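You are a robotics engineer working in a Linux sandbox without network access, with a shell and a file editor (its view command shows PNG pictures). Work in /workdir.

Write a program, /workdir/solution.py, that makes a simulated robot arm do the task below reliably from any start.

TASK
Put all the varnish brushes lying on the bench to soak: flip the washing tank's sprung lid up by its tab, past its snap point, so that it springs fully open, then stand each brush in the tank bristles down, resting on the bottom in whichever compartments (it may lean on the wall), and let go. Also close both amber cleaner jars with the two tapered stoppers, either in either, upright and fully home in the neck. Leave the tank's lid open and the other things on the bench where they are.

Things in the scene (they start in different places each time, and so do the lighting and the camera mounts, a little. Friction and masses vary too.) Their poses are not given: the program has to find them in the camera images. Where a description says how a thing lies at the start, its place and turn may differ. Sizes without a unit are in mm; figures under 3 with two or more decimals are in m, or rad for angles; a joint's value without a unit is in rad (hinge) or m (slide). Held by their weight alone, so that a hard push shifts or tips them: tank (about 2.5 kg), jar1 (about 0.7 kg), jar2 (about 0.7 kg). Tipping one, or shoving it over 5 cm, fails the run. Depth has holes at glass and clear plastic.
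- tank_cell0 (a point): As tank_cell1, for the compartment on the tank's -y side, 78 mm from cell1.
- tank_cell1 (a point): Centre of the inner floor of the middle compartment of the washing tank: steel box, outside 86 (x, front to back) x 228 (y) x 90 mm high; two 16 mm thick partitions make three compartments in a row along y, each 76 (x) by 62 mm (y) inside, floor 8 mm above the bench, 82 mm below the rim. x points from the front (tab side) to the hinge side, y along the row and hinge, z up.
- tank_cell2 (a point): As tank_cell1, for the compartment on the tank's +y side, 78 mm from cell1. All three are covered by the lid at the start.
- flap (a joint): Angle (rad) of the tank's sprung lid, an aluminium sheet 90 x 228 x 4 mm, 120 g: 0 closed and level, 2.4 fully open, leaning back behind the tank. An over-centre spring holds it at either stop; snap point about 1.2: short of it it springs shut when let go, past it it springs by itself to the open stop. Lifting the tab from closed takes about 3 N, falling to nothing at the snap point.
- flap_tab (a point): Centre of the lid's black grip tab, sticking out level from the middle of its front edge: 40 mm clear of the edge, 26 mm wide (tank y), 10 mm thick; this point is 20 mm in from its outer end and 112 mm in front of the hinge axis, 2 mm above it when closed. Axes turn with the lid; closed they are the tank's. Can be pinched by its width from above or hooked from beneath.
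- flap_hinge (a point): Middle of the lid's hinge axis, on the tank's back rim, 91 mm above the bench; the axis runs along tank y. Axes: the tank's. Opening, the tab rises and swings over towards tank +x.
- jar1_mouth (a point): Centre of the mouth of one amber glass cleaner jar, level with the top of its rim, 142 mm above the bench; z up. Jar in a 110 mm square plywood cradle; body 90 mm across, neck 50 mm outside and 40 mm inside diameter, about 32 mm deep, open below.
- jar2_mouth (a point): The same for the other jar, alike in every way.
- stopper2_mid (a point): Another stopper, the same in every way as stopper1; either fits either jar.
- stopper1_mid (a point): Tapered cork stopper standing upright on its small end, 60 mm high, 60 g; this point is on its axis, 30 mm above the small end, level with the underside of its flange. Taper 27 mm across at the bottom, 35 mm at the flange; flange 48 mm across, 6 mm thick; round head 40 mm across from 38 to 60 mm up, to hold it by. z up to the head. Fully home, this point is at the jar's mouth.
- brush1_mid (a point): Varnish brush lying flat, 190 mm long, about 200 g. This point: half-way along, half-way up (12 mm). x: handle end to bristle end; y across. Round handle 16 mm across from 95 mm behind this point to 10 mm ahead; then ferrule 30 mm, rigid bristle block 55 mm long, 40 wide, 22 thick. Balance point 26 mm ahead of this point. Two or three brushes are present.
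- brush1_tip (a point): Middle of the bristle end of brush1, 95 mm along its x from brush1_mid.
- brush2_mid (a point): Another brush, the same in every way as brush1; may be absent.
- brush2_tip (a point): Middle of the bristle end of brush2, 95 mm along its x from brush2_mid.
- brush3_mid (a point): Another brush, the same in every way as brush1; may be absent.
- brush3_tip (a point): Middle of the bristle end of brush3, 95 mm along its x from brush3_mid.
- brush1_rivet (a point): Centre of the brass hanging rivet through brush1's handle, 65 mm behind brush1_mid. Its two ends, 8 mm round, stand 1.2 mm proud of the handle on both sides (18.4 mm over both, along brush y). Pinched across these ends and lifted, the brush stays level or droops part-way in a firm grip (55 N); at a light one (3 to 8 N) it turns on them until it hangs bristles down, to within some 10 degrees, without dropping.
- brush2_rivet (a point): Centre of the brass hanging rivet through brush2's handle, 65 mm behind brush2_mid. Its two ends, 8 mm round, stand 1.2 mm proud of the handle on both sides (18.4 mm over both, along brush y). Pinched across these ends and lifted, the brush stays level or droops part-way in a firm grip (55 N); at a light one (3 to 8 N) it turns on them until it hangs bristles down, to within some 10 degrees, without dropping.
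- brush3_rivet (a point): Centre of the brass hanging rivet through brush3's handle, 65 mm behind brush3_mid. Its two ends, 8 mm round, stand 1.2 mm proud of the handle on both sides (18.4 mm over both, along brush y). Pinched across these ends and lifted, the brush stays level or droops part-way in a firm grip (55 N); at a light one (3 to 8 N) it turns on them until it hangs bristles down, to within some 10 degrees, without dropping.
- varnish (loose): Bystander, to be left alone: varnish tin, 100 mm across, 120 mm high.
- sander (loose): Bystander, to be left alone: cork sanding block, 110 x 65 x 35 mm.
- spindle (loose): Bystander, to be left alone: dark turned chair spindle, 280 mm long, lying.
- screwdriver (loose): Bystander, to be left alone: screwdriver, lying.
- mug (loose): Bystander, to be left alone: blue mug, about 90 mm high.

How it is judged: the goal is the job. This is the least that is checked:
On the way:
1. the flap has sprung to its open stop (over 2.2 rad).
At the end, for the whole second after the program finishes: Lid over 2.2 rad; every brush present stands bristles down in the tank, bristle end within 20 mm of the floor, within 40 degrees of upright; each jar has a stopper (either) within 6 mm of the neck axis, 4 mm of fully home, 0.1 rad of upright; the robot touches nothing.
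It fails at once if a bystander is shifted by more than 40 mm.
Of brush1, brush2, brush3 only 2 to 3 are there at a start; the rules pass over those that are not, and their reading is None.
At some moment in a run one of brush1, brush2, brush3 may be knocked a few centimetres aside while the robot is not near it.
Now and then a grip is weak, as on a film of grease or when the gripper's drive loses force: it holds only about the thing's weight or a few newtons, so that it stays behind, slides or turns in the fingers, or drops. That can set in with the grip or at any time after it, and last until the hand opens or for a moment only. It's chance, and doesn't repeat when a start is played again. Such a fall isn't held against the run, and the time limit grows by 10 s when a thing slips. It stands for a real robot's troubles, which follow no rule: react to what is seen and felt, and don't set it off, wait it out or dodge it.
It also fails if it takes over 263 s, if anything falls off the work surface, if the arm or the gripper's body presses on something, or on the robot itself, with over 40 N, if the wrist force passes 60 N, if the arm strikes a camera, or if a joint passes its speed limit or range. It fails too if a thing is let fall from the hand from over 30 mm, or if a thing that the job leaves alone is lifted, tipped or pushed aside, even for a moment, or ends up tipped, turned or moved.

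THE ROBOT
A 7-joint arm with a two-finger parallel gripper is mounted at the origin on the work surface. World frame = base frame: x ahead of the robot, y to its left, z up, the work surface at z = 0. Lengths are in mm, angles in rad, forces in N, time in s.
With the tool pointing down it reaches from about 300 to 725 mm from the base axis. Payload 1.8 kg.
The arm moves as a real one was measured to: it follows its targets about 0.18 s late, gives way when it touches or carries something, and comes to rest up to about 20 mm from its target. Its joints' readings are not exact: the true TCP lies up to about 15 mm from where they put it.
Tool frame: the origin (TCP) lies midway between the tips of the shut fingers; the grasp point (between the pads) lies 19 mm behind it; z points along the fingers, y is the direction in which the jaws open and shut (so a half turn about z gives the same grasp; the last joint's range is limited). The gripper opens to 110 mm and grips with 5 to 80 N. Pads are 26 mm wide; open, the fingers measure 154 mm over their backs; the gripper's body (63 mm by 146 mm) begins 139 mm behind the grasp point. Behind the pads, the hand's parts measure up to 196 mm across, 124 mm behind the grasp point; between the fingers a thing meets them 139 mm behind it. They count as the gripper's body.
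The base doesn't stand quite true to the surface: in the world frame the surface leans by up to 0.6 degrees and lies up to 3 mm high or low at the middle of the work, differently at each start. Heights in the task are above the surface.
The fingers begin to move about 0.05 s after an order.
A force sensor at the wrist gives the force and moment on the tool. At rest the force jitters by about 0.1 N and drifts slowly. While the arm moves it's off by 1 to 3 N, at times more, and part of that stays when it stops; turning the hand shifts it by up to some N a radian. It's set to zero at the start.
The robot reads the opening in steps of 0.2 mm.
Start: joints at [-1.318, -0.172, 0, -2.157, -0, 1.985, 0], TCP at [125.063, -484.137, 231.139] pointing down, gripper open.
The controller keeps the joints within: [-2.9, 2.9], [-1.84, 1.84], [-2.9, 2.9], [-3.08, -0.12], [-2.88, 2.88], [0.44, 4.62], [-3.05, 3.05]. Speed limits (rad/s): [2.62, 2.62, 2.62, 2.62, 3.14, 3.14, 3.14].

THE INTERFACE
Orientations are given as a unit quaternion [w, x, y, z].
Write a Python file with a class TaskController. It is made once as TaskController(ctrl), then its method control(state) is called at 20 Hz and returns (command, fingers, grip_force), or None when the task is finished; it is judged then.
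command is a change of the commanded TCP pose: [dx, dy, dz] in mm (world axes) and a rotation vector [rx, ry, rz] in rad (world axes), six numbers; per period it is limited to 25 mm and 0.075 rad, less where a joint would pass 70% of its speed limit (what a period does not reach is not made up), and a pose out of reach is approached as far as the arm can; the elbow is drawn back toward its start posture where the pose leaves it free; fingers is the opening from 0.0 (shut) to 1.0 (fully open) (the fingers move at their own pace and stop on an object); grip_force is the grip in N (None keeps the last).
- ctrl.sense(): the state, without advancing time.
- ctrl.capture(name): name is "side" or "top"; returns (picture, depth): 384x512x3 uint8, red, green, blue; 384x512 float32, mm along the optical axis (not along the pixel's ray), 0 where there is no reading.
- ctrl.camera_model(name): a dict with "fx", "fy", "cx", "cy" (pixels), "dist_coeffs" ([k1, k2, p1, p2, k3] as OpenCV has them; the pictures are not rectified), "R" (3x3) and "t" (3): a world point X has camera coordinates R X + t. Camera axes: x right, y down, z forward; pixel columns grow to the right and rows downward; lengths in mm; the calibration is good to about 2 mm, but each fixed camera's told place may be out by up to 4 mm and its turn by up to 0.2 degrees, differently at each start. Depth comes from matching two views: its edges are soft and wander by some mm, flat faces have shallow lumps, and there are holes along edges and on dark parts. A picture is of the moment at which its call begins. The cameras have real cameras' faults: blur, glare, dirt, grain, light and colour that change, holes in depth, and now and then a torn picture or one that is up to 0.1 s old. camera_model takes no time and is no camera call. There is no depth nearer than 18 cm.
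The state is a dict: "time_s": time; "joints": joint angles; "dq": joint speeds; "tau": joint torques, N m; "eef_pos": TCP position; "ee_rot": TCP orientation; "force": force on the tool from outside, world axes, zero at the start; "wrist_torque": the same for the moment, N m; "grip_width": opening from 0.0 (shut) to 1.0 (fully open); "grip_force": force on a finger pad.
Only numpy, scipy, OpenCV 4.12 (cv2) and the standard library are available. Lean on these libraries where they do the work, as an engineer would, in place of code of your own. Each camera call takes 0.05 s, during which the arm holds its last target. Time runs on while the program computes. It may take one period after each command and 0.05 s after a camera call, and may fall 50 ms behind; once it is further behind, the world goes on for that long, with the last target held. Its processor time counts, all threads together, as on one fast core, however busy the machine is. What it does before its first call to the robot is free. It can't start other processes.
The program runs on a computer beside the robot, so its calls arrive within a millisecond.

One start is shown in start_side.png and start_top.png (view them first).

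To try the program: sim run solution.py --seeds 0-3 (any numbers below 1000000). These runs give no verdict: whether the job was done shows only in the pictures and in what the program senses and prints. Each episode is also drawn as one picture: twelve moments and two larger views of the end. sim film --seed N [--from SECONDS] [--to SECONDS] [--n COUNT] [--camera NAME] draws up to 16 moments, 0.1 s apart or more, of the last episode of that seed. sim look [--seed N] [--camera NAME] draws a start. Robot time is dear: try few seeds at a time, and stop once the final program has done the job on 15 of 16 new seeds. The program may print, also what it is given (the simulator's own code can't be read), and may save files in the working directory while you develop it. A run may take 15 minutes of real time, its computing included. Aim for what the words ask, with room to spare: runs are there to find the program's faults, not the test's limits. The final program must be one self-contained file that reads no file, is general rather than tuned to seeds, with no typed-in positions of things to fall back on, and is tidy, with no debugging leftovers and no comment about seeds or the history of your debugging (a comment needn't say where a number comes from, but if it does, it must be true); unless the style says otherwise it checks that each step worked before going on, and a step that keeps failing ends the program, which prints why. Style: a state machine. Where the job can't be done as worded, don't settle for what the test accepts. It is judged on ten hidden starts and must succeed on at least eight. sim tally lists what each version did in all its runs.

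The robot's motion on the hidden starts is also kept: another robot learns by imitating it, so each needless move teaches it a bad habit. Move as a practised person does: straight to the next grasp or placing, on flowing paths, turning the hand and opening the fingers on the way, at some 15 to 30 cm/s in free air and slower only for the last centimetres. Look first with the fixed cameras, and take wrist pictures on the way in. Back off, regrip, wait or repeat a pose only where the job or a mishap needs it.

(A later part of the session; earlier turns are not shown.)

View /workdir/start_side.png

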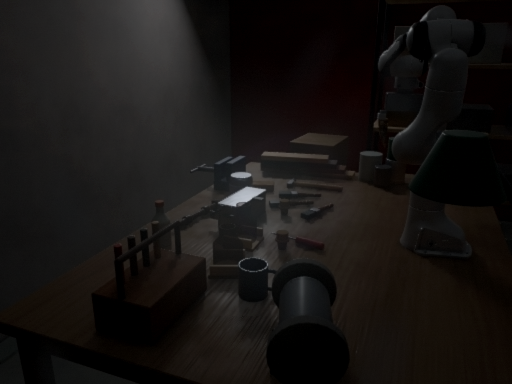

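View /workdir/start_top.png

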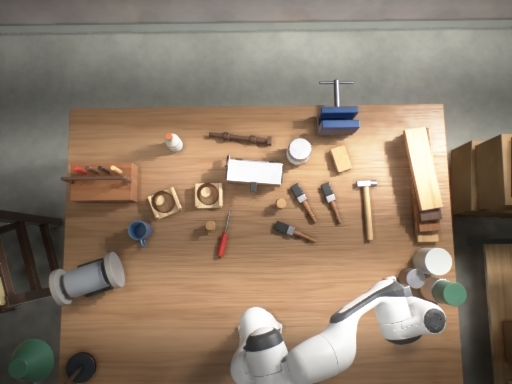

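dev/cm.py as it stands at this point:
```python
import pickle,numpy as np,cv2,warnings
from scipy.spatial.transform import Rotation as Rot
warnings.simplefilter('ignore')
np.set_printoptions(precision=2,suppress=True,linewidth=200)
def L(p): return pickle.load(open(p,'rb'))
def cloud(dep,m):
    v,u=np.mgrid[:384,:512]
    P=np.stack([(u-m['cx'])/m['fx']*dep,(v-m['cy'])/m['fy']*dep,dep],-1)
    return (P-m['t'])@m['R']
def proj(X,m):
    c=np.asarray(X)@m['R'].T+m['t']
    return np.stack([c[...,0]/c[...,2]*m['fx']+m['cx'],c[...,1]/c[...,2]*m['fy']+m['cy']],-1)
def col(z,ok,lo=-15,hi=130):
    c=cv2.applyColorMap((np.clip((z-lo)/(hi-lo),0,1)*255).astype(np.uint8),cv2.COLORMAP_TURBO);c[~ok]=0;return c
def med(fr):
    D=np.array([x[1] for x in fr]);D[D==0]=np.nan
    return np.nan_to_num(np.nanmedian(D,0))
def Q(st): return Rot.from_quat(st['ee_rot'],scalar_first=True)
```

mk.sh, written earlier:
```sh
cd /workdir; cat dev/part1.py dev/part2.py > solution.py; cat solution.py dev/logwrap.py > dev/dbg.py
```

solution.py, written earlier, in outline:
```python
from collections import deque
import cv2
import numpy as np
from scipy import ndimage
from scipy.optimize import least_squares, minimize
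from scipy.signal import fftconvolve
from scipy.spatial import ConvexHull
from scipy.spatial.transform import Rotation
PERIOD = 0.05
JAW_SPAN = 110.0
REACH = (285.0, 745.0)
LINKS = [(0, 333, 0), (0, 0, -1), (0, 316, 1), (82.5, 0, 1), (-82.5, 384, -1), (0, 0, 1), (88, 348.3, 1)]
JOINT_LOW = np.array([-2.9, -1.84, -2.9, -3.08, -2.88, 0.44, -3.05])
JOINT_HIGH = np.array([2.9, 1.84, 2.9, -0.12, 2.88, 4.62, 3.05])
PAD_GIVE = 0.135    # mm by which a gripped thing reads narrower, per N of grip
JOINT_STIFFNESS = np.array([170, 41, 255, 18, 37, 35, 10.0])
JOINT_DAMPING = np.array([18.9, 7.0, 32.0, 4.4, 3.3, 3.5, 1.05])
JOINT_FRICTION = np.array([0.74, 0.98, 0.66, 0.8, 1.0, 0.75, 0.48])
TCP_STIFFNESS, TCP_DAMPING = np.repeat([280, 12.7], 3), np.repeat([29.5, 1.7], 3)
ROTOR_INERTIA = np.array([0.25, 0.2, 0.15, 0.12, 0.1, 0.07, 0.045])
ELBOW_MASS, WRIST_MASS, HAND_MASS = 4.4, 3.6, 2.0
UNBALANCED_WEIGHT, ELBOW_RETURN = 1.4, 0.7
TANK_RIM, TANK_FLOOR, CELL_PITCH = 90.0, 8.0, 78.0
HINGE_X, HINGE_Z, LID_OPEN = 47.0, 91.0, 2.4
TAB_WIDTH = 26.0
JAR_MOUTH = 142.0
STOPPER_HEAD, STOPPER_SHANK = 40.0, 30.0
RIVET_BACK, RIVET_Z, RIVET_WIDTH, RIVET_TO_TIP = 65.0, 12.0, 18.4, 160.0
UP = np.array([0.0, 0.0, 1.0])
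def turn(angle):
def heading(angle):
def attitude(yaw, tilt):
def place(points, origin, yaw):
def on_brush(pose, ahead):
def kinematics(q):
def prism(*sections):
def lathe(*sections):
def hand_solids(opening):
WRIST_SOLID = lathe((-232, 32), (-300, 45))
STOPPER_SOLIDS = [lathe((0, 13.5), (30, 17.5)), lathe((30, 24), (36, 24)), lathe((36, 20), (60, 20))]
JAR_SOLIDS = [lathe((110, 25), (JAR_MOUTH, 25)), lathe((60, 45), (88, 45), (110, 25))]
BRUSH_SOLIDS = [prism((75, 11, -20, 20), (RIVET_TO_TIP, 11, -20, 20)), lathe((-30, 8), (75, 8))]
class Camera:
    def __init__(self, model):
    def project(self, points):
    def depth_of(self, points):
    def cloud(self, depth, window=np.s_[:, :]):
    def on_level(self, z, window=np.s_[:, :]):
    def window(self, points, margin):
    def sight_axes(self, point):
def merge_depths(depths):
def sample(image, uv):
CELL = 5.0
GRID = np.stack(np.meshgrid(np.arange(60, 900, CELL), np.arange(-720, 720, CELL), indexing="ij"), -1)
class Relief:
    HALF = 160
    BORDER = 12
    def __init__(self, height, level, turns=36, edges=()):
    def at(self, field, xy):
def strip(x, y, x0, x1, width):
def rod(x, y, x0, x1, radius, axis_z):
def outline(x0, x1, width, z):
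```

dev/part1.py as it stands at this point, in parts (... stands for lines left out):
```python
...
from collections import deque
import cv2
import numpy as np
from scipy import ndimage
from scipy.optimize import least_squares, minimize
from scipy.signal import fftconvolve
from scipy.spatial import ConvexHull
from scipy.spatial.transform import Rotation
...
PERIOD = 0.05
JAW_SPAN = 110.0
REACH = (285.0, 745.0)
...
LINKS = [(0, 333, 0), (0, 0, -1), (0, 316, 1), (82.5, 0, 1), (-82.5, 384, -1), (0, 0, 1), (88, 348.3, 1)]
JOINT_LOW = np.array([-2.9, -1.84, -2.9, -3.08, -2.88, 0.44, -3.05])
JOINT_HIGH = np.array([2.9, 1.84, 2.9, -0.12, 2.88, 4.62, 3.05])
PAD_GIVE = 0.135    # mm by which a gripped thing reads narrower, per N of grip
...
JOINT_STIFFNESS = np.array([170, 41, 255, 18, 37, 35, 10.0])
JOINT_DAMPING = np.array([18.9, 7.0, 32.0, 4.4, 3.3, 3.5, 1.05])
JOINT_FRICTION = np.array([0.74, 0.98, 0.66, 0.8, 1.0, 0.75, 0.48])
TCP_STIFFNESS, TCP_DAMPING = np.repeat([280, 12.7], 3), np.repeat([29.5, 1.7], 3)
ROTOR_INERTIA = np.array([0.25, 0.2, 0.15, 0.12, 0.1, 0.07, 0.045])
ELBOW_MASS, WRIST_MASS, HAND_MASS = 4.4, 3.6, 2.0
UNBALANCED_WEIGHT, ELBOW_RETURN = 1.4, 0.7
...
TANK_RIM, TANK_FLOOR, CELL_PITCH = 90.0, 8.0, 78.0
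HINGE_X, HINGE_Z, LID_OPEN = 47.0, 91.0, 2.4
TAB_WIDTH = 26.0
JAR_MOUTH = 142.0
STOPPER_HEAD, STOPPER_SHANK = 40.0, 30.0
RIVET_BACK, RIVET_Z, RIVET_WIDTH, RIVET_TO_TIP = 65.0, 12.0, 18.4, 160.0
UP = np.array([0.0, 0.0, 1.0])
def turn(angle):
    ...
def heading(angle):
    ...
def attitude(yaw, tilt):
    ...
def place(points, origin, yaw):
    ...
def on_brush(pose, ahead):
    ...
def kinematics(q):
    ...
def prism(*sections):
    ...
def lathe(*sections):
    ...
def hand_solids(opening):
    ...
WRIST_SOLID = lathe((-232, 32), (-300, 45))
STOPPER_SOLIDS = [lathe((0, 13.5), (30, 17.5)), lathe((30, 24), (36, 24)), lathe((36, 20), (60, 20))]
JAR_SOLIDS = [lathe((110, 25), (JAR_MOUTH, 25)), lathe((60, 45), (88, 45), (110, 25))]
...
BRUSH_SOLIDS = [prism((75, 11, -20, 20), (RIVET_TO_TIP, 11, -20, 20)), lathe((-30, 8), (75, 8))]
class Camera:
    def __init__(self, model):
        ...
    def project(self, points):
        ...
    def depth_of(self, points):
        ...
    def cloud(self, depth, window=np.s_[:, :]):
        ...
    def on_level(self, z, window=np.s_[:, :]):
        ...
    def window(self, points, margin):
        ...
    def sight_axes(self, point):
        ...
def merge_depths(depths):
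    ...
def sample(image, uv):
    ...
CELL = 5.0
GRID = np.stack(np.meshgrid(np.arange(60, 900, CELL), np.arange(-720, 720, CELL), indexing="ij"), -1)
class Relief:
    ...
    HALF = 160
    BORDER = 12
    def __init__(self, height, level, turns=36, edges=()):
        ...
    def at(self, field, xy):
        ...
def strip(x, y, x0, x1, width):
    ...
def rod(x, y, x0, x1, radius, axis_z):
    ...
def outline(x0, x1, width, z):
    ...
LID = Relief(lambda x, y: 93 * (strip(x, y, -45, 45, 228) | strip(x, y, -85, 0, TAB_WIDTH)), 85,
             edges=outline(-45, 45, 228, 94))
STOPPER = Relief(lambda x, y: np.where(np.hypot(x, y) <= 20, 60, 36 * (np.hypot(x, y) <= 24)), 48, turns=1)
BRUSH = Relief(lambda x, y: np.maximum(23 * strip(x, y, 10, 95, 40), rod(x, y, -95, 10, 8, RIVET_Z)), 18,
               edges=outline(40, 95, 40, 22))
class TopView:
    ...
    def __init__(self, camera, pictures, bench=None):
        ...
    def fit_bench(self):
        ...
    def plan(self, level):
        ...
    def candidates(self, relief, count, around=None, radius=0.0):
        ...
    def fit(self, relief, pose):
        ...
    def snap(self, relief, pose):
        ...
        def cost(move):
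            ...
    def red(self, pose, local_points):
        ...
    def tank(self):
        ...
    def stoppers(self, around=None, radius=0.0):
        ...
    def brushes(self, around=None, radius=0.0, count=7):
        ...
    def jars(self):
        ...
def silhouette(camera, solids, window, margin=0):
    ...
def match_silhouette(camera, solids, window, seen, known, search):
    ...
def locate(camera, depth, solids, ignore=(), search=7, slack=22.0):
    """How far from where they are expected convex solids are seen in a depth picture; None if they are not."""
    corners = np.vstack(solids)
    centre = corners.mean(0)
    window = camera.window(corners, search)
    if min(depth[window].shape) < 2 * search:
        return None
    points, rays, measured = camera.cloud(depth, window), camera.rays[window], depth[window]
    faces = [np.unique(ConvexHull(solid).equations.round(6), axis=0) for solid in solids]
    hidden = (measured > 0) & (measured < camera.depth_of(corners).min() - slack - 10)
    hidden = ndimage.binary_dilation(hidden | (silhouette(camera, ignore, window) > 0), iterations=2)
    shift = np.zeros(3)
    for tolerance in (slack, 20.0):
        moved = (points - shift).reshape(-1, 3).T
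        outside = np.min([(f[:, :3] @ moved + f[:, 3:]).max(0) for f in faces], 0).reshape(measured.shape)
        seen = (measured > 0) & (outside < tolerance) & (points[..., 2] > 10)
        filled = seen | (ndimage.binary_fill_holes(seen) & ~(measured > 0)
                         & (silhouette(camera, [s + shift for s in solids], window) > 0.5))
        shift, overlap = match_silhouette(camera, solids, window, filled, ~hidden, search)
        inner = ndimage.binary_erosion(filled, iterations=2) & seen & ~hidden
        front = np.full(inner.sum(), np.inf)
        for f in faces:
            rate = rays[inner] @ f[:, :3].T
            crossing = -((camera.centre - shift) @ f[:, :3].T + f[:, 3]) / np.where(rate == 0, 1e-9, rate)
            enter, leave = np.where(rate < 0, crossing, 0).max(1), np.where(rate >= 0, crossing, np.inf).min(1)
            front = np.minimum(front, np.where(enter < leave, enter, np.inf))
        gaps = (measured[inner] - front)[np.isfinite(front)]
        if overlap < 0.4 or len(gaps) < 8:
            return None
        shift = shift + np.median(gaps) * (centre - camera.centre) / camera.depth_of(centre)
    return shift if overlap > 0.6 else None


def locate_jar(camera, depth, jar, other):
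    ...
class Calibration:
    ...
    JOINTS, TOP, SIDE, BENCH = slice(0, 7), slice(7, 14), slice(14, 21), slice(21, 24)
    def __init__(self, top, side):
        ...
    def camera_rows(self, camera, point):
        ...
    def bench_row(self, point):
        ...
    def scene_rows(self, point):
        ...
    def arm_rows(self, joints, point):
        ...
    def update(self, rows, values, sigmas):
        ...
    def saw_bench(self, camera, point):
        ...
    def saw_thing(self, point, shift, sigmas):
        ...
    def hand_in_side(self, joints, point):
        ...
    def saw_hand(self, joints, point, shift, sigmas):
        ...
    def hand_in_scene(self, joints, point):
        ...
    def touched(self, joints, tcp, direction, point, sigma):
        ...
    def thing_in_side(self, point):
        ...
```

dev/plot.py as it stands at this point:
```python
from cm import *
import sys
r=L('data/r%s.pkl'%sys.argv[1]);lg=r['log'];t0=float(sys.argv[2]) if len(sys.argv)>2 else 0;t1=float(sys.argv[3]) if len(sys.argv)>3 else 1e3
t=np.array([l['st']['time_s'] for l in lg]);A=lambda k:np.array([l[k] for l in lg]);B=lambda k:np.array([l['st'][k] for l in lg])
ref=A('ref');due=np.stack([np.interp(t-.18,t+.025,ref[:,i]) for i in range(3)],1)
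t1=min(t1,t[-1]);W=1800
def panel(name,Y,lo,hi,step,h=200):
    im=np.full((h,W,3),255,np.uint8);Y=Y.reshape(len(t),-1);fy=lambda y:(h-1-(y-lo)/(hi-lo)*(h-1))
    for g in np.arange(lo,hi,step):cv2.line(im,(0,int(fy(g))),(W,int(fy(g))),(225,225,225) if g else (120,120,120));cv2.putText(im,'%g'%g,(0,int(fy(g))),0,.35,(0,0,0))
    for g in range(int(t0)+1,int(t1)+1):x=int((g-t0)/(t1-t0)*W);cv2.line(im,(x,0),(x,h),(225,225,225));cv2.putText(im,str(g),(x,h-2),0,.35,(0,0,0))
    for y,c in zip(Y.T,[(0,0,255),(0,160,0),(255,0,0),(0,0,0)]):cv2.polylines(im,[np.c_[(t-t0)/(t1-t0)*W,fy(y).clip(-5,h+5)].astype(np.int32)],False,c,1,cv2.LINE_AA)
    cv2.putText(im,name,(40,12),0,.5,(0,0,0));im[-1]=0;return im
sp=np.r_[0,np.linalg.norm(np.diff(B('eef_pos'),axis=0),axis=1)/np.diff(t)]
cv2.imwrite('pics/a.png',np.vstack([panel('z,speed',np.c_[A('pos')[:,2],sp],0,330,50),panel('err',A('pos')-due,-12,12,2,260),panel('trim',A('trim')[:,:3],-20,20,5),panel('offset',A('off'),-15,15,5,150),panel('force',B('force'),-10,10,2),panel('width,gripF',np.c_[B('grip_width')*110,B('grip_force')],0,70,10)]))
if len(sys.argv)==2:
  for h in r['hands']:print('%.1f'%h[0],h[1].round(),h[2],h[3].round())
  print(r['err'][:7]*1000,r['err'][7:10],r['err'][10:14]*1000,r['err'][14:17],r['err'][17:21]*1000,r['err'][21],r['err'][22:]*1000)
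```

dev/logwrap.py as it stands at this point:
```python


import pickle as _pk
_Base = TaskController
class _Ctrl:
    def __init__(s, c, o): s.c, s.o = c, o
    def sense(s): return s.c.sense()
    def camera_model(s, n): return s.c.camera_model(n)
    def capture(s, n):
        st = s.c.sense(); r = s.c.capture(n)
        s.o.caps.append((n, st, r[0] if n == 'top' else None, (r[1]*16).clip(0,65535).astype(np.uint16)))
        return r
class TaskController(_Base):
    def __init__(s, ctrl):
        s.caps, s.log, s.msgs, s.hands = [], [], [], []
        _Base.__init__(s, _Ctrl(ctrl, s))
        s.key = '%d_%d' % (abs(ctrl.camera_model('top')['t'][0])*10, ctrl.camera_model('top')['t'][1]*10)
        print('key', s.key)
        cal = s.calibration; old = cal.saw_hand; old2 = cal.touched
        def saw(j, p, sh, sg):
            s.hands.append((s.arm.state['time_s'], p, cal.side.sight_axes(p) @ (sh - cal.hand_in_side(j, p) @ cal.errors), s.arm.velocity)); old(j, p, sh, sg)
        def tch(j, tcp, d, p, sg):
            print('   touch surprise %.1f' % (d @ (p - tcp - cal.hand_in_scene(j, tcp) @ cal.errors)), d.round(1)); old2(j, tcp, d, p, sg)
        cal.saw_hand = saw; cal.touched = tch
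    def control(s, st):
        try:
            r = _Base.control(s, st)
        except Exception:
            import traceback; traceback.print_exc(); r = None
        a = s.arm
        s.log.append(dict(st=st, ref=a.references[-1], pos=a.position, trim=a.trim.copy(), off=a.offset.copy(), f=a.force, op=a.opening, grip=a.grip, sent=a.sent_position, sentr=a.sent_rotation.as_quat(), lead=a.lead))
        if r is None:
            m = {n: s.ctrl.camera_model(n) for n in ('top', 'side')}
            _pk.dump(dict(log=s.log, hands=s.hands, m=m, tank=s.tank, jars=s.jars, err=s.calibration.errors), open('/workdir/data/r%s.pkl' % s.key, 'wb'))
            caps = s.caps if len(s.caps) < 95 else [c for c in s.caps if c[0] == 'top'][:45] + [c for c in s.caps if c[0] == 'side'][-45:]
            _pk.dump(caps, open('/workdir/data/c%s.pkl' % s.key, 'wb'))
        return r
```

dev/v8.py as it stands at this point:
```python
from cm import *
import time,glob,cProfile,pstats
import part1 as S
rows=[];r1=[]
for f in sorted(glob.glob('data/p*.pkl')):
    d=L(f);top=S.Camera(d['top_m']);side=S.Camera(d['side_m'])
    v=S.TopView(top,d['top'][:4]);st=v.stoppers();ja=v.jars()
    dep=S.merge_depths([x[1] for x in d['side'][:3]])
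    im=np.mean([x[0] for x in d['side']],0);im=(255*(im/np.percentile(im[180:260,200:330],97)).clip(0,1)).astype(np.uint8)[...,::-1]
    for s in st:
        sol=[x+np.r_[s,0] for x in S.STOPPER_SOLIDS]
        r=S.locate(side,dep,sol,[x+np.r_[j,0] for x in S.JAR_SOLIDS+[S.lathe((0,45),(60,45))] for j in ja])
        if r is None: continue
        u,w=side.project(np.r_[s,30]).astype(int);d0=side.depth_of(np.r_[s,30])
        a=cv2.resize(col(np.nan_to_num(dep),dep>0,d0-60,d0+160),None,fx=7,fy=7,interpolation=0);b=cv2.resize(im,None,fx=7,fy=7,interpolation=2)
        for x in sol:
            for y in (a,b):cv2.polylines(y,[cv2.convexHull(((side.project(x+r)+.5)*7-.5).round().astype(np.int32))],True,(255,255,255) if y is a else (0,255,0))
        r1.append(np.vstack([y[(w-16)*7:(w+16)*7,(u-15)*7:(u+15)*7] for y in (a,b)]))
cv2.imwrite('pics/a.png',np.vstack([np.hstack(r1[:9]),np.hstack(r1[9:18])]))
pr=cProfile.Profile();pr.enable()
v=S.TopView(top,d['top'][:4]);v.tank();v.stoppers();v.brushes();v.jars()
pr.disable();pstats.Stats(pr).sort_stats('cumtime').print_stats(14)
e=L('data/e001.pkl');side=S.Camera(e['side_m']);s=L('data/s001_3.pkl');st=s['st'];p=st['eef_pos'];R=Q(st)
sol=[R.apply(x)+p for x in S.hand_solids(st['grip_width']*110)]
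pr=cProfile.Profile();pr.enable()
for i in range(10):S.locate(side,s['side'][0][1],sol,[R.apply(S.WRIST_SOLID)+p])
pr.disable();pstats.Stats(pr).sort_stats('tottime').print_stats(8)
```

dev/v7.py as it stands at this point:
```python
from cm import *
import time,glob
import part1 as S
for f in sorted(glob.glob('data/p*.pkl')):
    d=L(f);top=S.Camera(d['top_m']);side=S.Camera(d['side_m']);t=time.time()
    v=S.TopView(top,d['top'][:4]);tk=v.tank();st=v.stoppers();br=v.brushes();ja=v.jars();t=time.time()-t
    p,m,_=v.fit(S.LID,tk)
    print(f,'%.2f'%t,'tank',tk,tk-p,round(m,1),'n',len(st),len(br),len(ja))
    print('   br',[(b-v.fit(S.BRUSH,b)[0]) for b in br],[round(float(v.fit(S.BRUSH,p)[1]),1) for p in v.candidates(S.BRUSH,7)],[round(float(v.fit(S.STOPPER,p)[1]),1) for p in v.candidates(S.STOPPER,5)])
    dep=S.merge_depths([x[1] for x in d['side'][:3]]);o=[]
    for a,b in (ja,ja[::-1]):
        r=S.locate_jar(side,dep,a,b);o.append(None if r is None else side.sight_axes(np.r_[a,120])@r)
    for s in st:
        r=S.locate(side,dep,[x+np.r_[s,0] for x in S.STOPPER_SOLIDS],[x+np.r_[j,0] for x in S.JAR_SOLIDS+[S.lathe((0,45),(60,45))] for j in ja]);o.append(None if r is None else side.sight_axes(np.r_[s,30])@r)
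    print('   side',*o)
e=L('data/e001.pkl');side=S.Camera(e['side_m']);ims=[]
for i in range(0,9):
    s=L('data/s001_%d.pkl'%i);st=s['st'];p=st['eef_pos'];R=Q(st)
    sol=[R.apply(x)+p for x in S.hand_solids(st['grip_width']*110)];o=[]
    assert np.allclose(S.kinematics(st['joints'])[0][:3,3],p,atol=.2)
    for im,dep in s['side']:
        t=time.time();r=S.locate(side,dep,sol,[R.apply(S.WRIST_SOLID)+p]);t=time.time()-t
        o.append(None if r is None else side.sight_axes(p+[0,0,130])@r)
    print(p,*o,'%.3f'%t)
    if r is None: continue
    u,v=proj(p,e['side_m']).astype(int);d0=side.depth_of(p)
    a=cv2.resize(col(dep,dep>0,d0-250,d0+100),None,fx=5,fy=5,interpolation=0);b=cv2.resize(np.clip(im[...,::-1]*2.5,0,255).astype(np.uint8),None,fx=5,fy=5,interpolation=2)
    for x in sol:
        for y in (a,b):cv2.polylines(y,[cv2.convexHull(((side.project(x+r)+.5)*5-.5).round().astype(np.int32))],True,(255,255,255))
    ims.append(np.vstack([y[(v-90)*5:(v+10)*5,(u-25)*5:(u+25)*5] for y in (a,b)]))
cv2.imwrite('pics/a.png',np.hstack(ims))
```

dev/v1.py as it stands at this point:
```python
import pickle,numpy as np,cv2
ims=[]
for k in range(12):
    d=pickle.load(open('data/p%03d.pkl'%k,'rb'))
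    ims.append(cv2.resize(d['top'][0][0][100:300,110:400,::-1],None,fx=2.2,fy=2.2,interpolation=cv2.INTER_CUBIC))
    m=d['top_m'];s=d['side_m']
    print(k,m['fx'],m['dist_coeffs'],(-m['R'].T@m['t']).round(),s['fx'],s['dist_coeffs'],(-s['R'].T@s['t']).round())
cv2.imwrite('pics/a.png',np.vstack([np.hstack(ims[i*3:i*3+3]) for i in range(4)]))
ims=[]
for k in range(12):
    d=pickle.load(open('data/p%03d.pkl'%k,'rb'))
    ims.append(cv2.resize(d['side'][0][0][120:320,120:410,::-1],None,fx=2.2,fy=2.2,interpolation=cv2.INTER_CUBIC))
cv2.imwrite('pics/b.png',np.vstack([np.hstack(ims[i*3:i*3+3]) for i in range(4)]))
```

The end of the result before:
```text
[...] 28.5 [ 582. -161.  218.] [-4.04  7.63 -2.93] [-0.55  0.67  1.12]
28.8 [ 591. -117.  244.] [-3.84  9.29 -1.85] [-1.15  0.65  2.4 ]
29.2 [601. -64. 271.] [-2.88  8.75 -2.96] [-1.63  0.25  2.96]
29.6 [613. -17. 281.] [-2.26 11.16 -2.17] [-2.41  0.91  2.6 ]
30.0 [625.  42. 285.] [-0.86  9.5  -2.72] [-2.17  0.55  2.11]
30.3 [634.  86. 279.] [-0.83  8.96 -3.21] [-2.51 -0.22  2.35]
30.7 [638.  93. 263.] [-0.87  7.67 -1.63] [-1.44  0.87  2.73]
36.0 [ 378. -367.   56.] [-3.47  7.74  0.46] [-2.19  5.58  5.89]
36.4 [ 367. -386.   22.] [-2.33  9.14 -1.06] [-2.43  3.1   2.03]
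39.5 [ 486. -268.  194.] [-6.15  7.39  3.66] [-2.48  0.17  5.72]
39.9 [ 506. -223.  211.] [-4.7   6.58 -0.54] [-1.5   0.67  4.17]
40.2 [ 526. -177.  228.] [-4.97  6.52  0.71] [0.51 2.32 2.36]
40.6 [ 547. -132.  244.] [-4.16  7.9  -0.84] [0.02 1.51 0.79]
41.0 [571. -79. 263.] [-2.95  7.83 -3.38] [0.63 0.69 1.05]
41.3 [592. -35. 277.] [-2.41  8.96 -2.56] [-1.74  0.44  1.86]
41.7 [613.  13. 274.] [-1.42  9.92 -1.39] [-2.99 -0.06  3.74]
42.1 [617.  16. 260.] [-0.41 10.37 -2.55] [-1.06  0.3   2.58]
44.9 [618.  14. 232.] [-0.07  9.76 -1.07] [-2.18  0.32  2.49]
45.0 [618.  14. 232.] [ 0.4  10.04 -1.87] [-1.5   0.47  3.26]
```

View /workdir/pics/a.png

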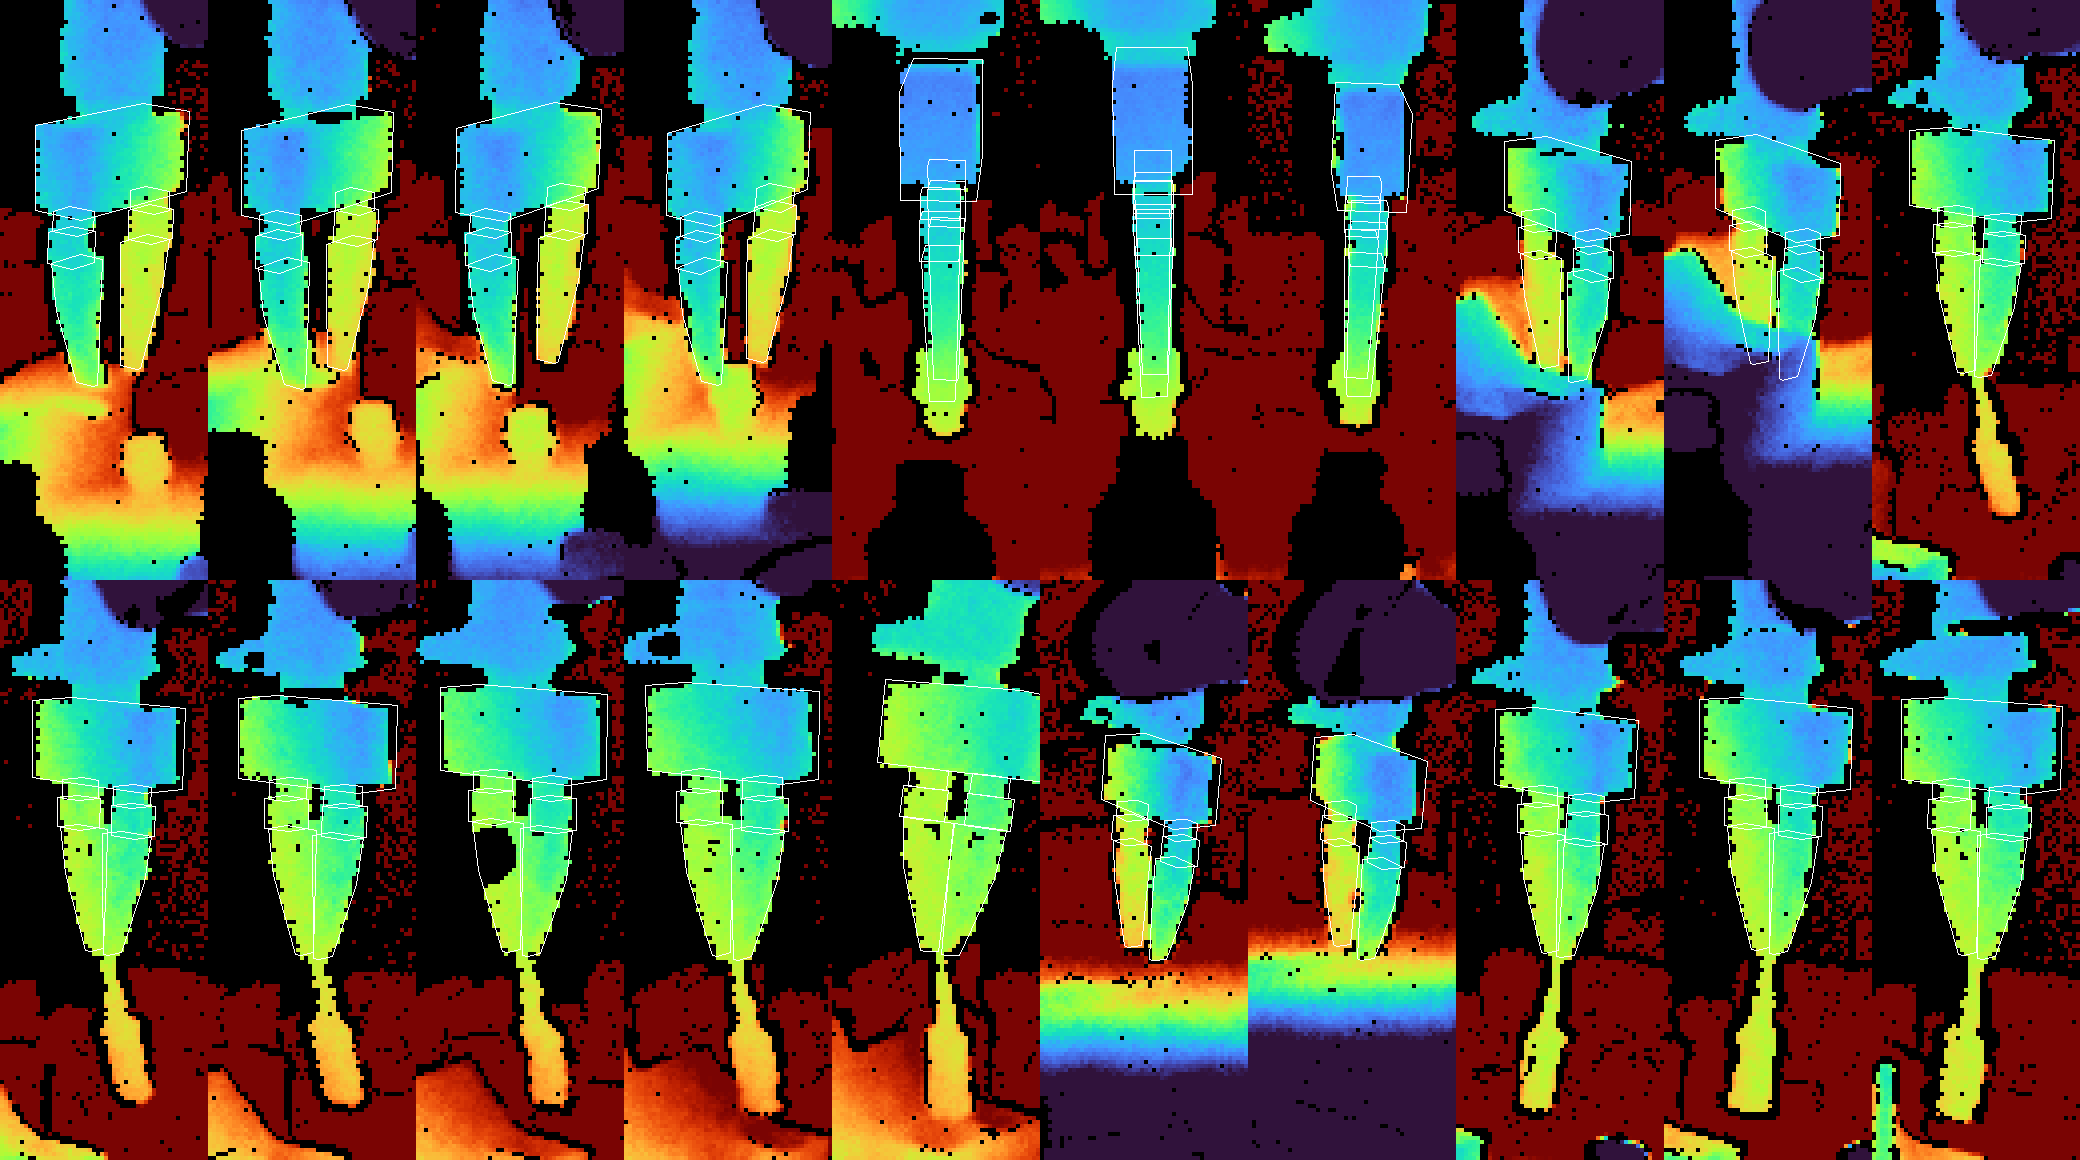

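```bash
cd /workdir; python3 - <<'E'
s=open('dev/part1.py').read()
s=s.replace("""        shift, overlap = match_silhouette(camera, solids, window, filled, ~hidden, search)
""","""        grown = (1.0 * filled + ndimage.binary_dilation(filled)) / 2    # edges lose about half a pixel to holes
        shift, overlap = match_silhouette(camera, solids, window, grown, ~hidden, search)
""")
s=s.replace("hidden = ndimage.binary_dilation(hidden | (silhouette(camera, ignore, window) > 0), iterations=2)",
"hidden = ndimage.binary_dilation(hidden, iterations=2) | (silhouette(camera, ignore, window) > 0)")
open('dev/part1.py','w').write(s)
E
sh dev/mk.sh
cat > dev/v11.py <<'E'
from cm import *
import sys;sys.path.insert(0,'.')
import solution as S
from scipy import ndimage
from scipy.optimize import least_squares
P0=dict(bx=25,by=73,bz0=158,bz1=228,tip=0,tx=9,ty=6,mz=70,mx=11,my=33,rz=113,rx=12,ry=39,c0=12,c1=42,cx=13,cz=140,d0=14,d1=36,dx=12,fr=31,fz=243,wr=44,inn=0)
def hand(w,p):
    y=w/2+p['inn'];pr=S.prism
    f=[pr((-p['tip'],p['tx'],y,y+p['ty']),(-p['mz'],p['mx'],y,y+p['my']),(-p['rz'],p['rx'],y,y+p['ry'])),pr((-p['rz'],p['cx'],y+p['c0'],y+p['c1']),(-p['cz'],p['cx'],y+p['c0'],y+p['c1'])),pr((-p['cz'],p['dx'],y+p['d0'],y+p['d1']),(-p['bz0'],p['dx'],y+p['d0'],y+p['d1']))]
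    return [pr((-p['bz0'],p['bx'],-p['by'],p['by']),(-p['bz1'],p['bx'],-p['by'],p['by']))]+f+[s*(1,-1,1) for s in f]+[S.lathe((-p['bz1'],p['fr']),(-p['fz'],p['fr'])),S.lathe((-p['fz'],p['wr']),(-275,p['wr']))]
IGN=[S.lathe((-262,110),(-300,110))[:0]]
fr=[]
for key in ('170_6000','400_5975'):
    side=S.Camera(L('data/r%s.pkl'%key)['m']['side'])
    fr+=[(side,c[1],c[3]/16.) for c in L('data/c%s.pkl'%key) if c[0]=='side'][3:]
side=S.Camera(L('data/e001.pkl')['side_m'])
for i in range(1,9):
    s=L('data/s001_%d.pkl'%i);fr+=[(side,s['st'],x[1]) for x in s['side'][:2]]
def ign(st):
    o=[S.prism((-250,50,-50,50),(-330,50,-50,50)),S.prism((-247,20,0,1),(-300,20,0,1))]
    o=[S.lathe((-262,50),(-330,50)),S.place(S.prism((-243,32,30,100),(-300,32,30,100)),0,-np.pi/4)]
    if st['grip_force']>1 and st['grip_width']>.2:o.append(S.lathe((50,30),(-25,30)))
    elif st['grip_force']>1:o.append(S.lathe((60,22),(-5,22)))
    return o
def prep(p):
    out=[]
    for side,st,dep in fr:
        t=st['eef_pos'];R=Q(st);w=st['grip_width']*110;sol=[R.apply(x)+t for x in hand(w,p)];ig=[R.apply(x)+t for x in ign(st)]
        s=S.locate(side,dep,sol,ig)
        if s is None:continue
        win=side.window(np.vstack(sol)+s,4);pts=side.cloud(dep,win);m=dep[win]
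        o=np.min([(pts-s)@e[:,:3].T.copy()+e[:,3] for e in []] or [np.max((pts-s)@(e:=S.ConvexHull(x).equations)[:,:3].T+e[:,3],-1) for x in sol],0)
        seen=(m>0)&(o<20)&(pts[...,2]>10);seen|=ndimage.binary_fill_holes(seen)&(m==0)&(S.silhouette(side,[x+s for x in sol],win)>.5)
        g=(1.*seen+ndimage.binary_dilation(seen))/2
        known=~(ndimage.binary_dilation((m>0)&(m<side.depth_of(np.vstack(sol)).min()-32),iterations=2)|(S.silhouette(side,[x+s for x in ig],win)>0))
        out.append((side,R,t+s,w,win,g,known,st,s,dep))
    return out
def res(x,D):
    p=dict(zip(P0,x));return np.concatenate([(cv2.GaussianBlur(S.silhouette(side,[R.apply(a)+t for a in hand(w,p)],win)-g.astype(np.float32),(0,0),.8))[k] for side,R,t,w,win,g,k,*_ in D])
x=np.array(list(P0.values()),float);x0=x.copy()
for it in range(5):
    D=prep(dict(zip(P0,x)));r=res(x,D);J=np.array([(res(x+1.5*e,D)-res(x-1.5*e,D))/3 for e in np.eye(len(x))]).T
    pw=np.full(len(x),.05);pw[2]=1e3
    x+=-np.linalg.solve(J.T@J+np.diag(pw),J.T@r+pw*(x-x0));print(len(D),r.std(),dict(zip(P0,x.round(1).tolist())))
ims=[]
for side,R,t,w,win,g,k,st,s,dep in prep(dict(zip(P0,x))):
    print('%.1f'%st['time_s'],st['eef_pos'].round(),side.sight_axes(t)@s)
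    m=S.silhouette(side,[R.apply(a)+t for a in hand(w,dict(zip(P0,x)))],win);a=(np.dstack([g,(g+m)/2,m])*200+~k[...,None]*55).astype(np.uint8)
    b=np.zeros((125,70,3),np.uint8);a=a[:125,:70];b[:a.shape[0],:a.shape[1]]=a;ims.append(cv2.resize(b,None,fx=3,fy=3,interpolation=0))
ims=ims[::2][:27];cv2.imwrite('pics/a.png',np.vstack([np.hstack(ims[i*9:i*9+9]) for i in range(3)]))
E
python3 dev/v11.py
```

View /workdir/pics/a.png

```text
57 0.12941611 {'bx': 23.9, 'by': 70.4, 'bz0': 158.0, 'bz1': 227.1, 'tip': -0.1, 'tx': 11.1, 'ty': 5.6, 'mz': 69.8, 'mx': 12.1, 'my': 34.2, 'rz': 116.2, 'rx': 12.2, 'ry': 40.0, 'c0': 11.3, 'c1': 41.0, 'cx': 13.4, 'cz': 140.3, 'd0': 11.1, 'd1': 34.3, 'dx': 11.9, 'fr': 31.0, 'fz': 245.5, 'wr': 41.5, 'inn': -0.4}
57 0.110173255 {'bx': 23.7, 'by': 69.4, 'bz0': 158.0, 'bz1': 226.7, 'tip': 0.0, 'tx': 11.9, 'ty': 5.3, 'mz': 70.2, 'mx': 12.0, 'my': 34.9, 'rz': 118.0, 'rx': 12.3, 'ry': 39.8, 'c0': 11.0, 'c1': 40.8, 'cx': 13.6, 'cz': 140.2, 'd0': 9.7, 'd1': 34.1, 'dx': 11.7, 'fr': 30.6, 'fz': 247.8, 'wr': 40.6, 'inn': -0.5}
57 0.10789184 {'bx': 23.6, 'by': 69.2, 'bz0': 158.0, 'bz1': 226.6, 'tip': 0.2, 'tx': 12.4, 'ty': 4.8, 'mz': 71.3, 'mx': 11.8, 'my': 35.2, 'rz': 118.6, 'rx': 12.5, 'ry': 39.2, 'c0': 10.3, 'c1': 40.7, 'cx': 13.4, 'cz': 140.3, 'd0': 8.4, 'd1': 33.9, 'dx': 11.5, 'fr': 30.5, 'fz': 249.7, 'wr': 40.7, 'inn': -0.3}
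57 0.10726562 {'bx': 23.5, 'by': 69.1, 'bz0': 158.0, 'bz1': 226.7, 'tip': 0.3, 'tx': 12.4, 'ty': 4.7, 'mz': 71.0, 'mx': 11.5, 'my': 35.5, 'rz': 118.8, 'rx': 12.5, 'ry': 39.2, 'c0': 10.2, 'c1': 40.7, 'cx': 13.5, 'cz': 140.4, 'd0': 8.2, 'd1': 33.7, 'dx': 11.6, 'fr': 30.3, 'fz': 250.8, 'wr': 41.1, 'inn': -0.3}
57 0.107178606 {'bx': 23.5, 'by': 69.1, 'bz0': 158.0, 'bz1': 226.9, 'tip': 0.6, 'tx': 12.3, 'ty': 4.9, 'mz': 71.5, 'mx': 11.6, 'my': 35.6, 'rz': 119.1, 'rx': 12.4, 'ry': 39.3, 'c0': 10.1, 'c1': 40.8, 'cx': 13.4, 'cz': 140.7, 'd0': 7.9, 'd1': 33.8, 'dx': 11.4, 'fr': 30.4, 'fz': 251.3, 'wr': 41.3, 'inn': -0.4}
4.1 [556. 100. 128.] [ 1.87 10.15 -2.28]
4.5 [568. 115. 101.] [ 2.14 10.95 -1.49]
7.4 [683.  77. 205.] [ 0.03 10.1  -3.36]
8.6 [533.  76. 100.] [ 1.29  9.24 -3.41]
8.9 [527.  76.  63.] [ 1.53 10.02 -3.25]
11.8 [523. 363. 211.] [ 2.91 11.17 -3.64]
12.2 [522. 391. 199.] [ 3.76 10.98 -2.86]
16.7 [441. -11.  95.] [ 0.77  8.11 -1.04]
17.1 [438. -32.  64.] [ 0.96  5.01 -1.52]
19.6 [388. 177. 209.] [ 2.05  6.48 -4.01]
24.4 [642. -86. 110.] [-0.98 11.03 -1.73]
24.8 [652. -98.  61.] [-0.76  8.81 -2.83]
25.2 [653. -97.  18.] [ 0.57 10.11 -2.4 ]
28.1 [ 572. -207.  195.] [-3.93  9.99 -2.69]
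28.5 [ 582. -161.  218.] [-4.    8.46 -4.21]
28.8 [ 591. -117.  244.] [-3.83 10.12 -2.56]
29.2 [601. -64. 271.] [-3.25  8.98 -3.33]
29.6 [613. -17. 281.] [-2.95 10.42 -2.67]
30.0 [625.  42. 285.] [-1.11 10.81 -3.4 ]
30.3 [634.  86. 279.] [-1.42 10.12 -3.34]
30.7 [638.  93. 263.] [-1.38  9.25 -2.13]
36.0 [ 378. -367.   56.] [-3.65  9.08 -0.96]
36.4 [ 367. -386.   22.] [-2.82  9.56 -2.51]
39.5 [ 486. -268.  194.] [-6.19  7.23  1.65]
39.9 [ 506. -223.  211.] [-4.64  7.45 -1.96]
40.2 [ 526. -177.  228.] [-4.17  8.01 -0.04]
40.6 [ 547. -132.  244.] [-3.96  8.76 -2.46]
41.0 [571. -79. 263.] [-2.8   8.35 -4.07]
41.3 [592. -35. 277.] [-2.88  9.33 -2.97]
41.7 [613.  13. 274.] [-2.38 10.38 -0.77]
42.1 [617.  16. 260.] [-0.68 10.46 -2.8 ]
44.9 [618.  14. 232.] [-0.17 10.27 -2.07]
45.0 [618.  14. 232.] [ 0.34 10.66 -2.76]
4.3 [531. 166. 132.] [ 2.33  7.48 -9.78]
4.6 [546. 188. 103.] [ 2.43  7.44 -9.53]
5.0 [552. 185.  85.] [ 2.44  8.37 -8.79]
7.7 [667. 199. 200.] [  0.38   7.28 -12.45]
8.9 [557.  58.  95.] [  1.42   7.   -11.02]
9.3 [550.  50.  60.] [ 1.06 10.83 -7.57]
12.1 [351. 310. 208.] [ 3.    4.57 -8.23]
12.5 [331. 333. 197.] [ 3.91  6.6  -6.65]
3.5 [ 445. -294.  198.] [-5.39  5.68 -9.02]
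3.5 [ 445. -294.  198.] [-5.08  5.31 -6.75]
6.8 [512.  -0. 198.] [ -1.31   6.88 -10.58]
6.8 [512.  -0. 198.] [ -1.38   6.38 -11.67]
9.9 [452.   3. 196.] [ 0.44  5.61 -8.3 ]
9.9 [452.   3. 196.] [ 0.4   5.84 -8.39]
15.4 [452.  -1. 197.] [-0.6   6.21 -7.29]
15.4 [452.  -1. 197.] [-0.18  6.37 -7.29]
19.1 [447. 281. 216.] [ 2.99  6.22 -8.74]
19.1 [447. 281. 216.] [ 3.    5.96 -9.12]
22.0 [597. 253. 215.] [ 1.94  8.07 -9.77]
22.0 [597. 253. 215.] [ 1.75  7.57 -8.08]
25.7 [329.   3.  57.] [ 1.7   5.64 -7.71]
25.7 [329.   3.  57.] [ 1.33  6.09 -9.03]
29.3 [ 549. -298.  155.] [ -5.07   4.51 -11.75]
29.3 [ 549. -298.  155.] [ -5.14   6.28 -15.08]
```

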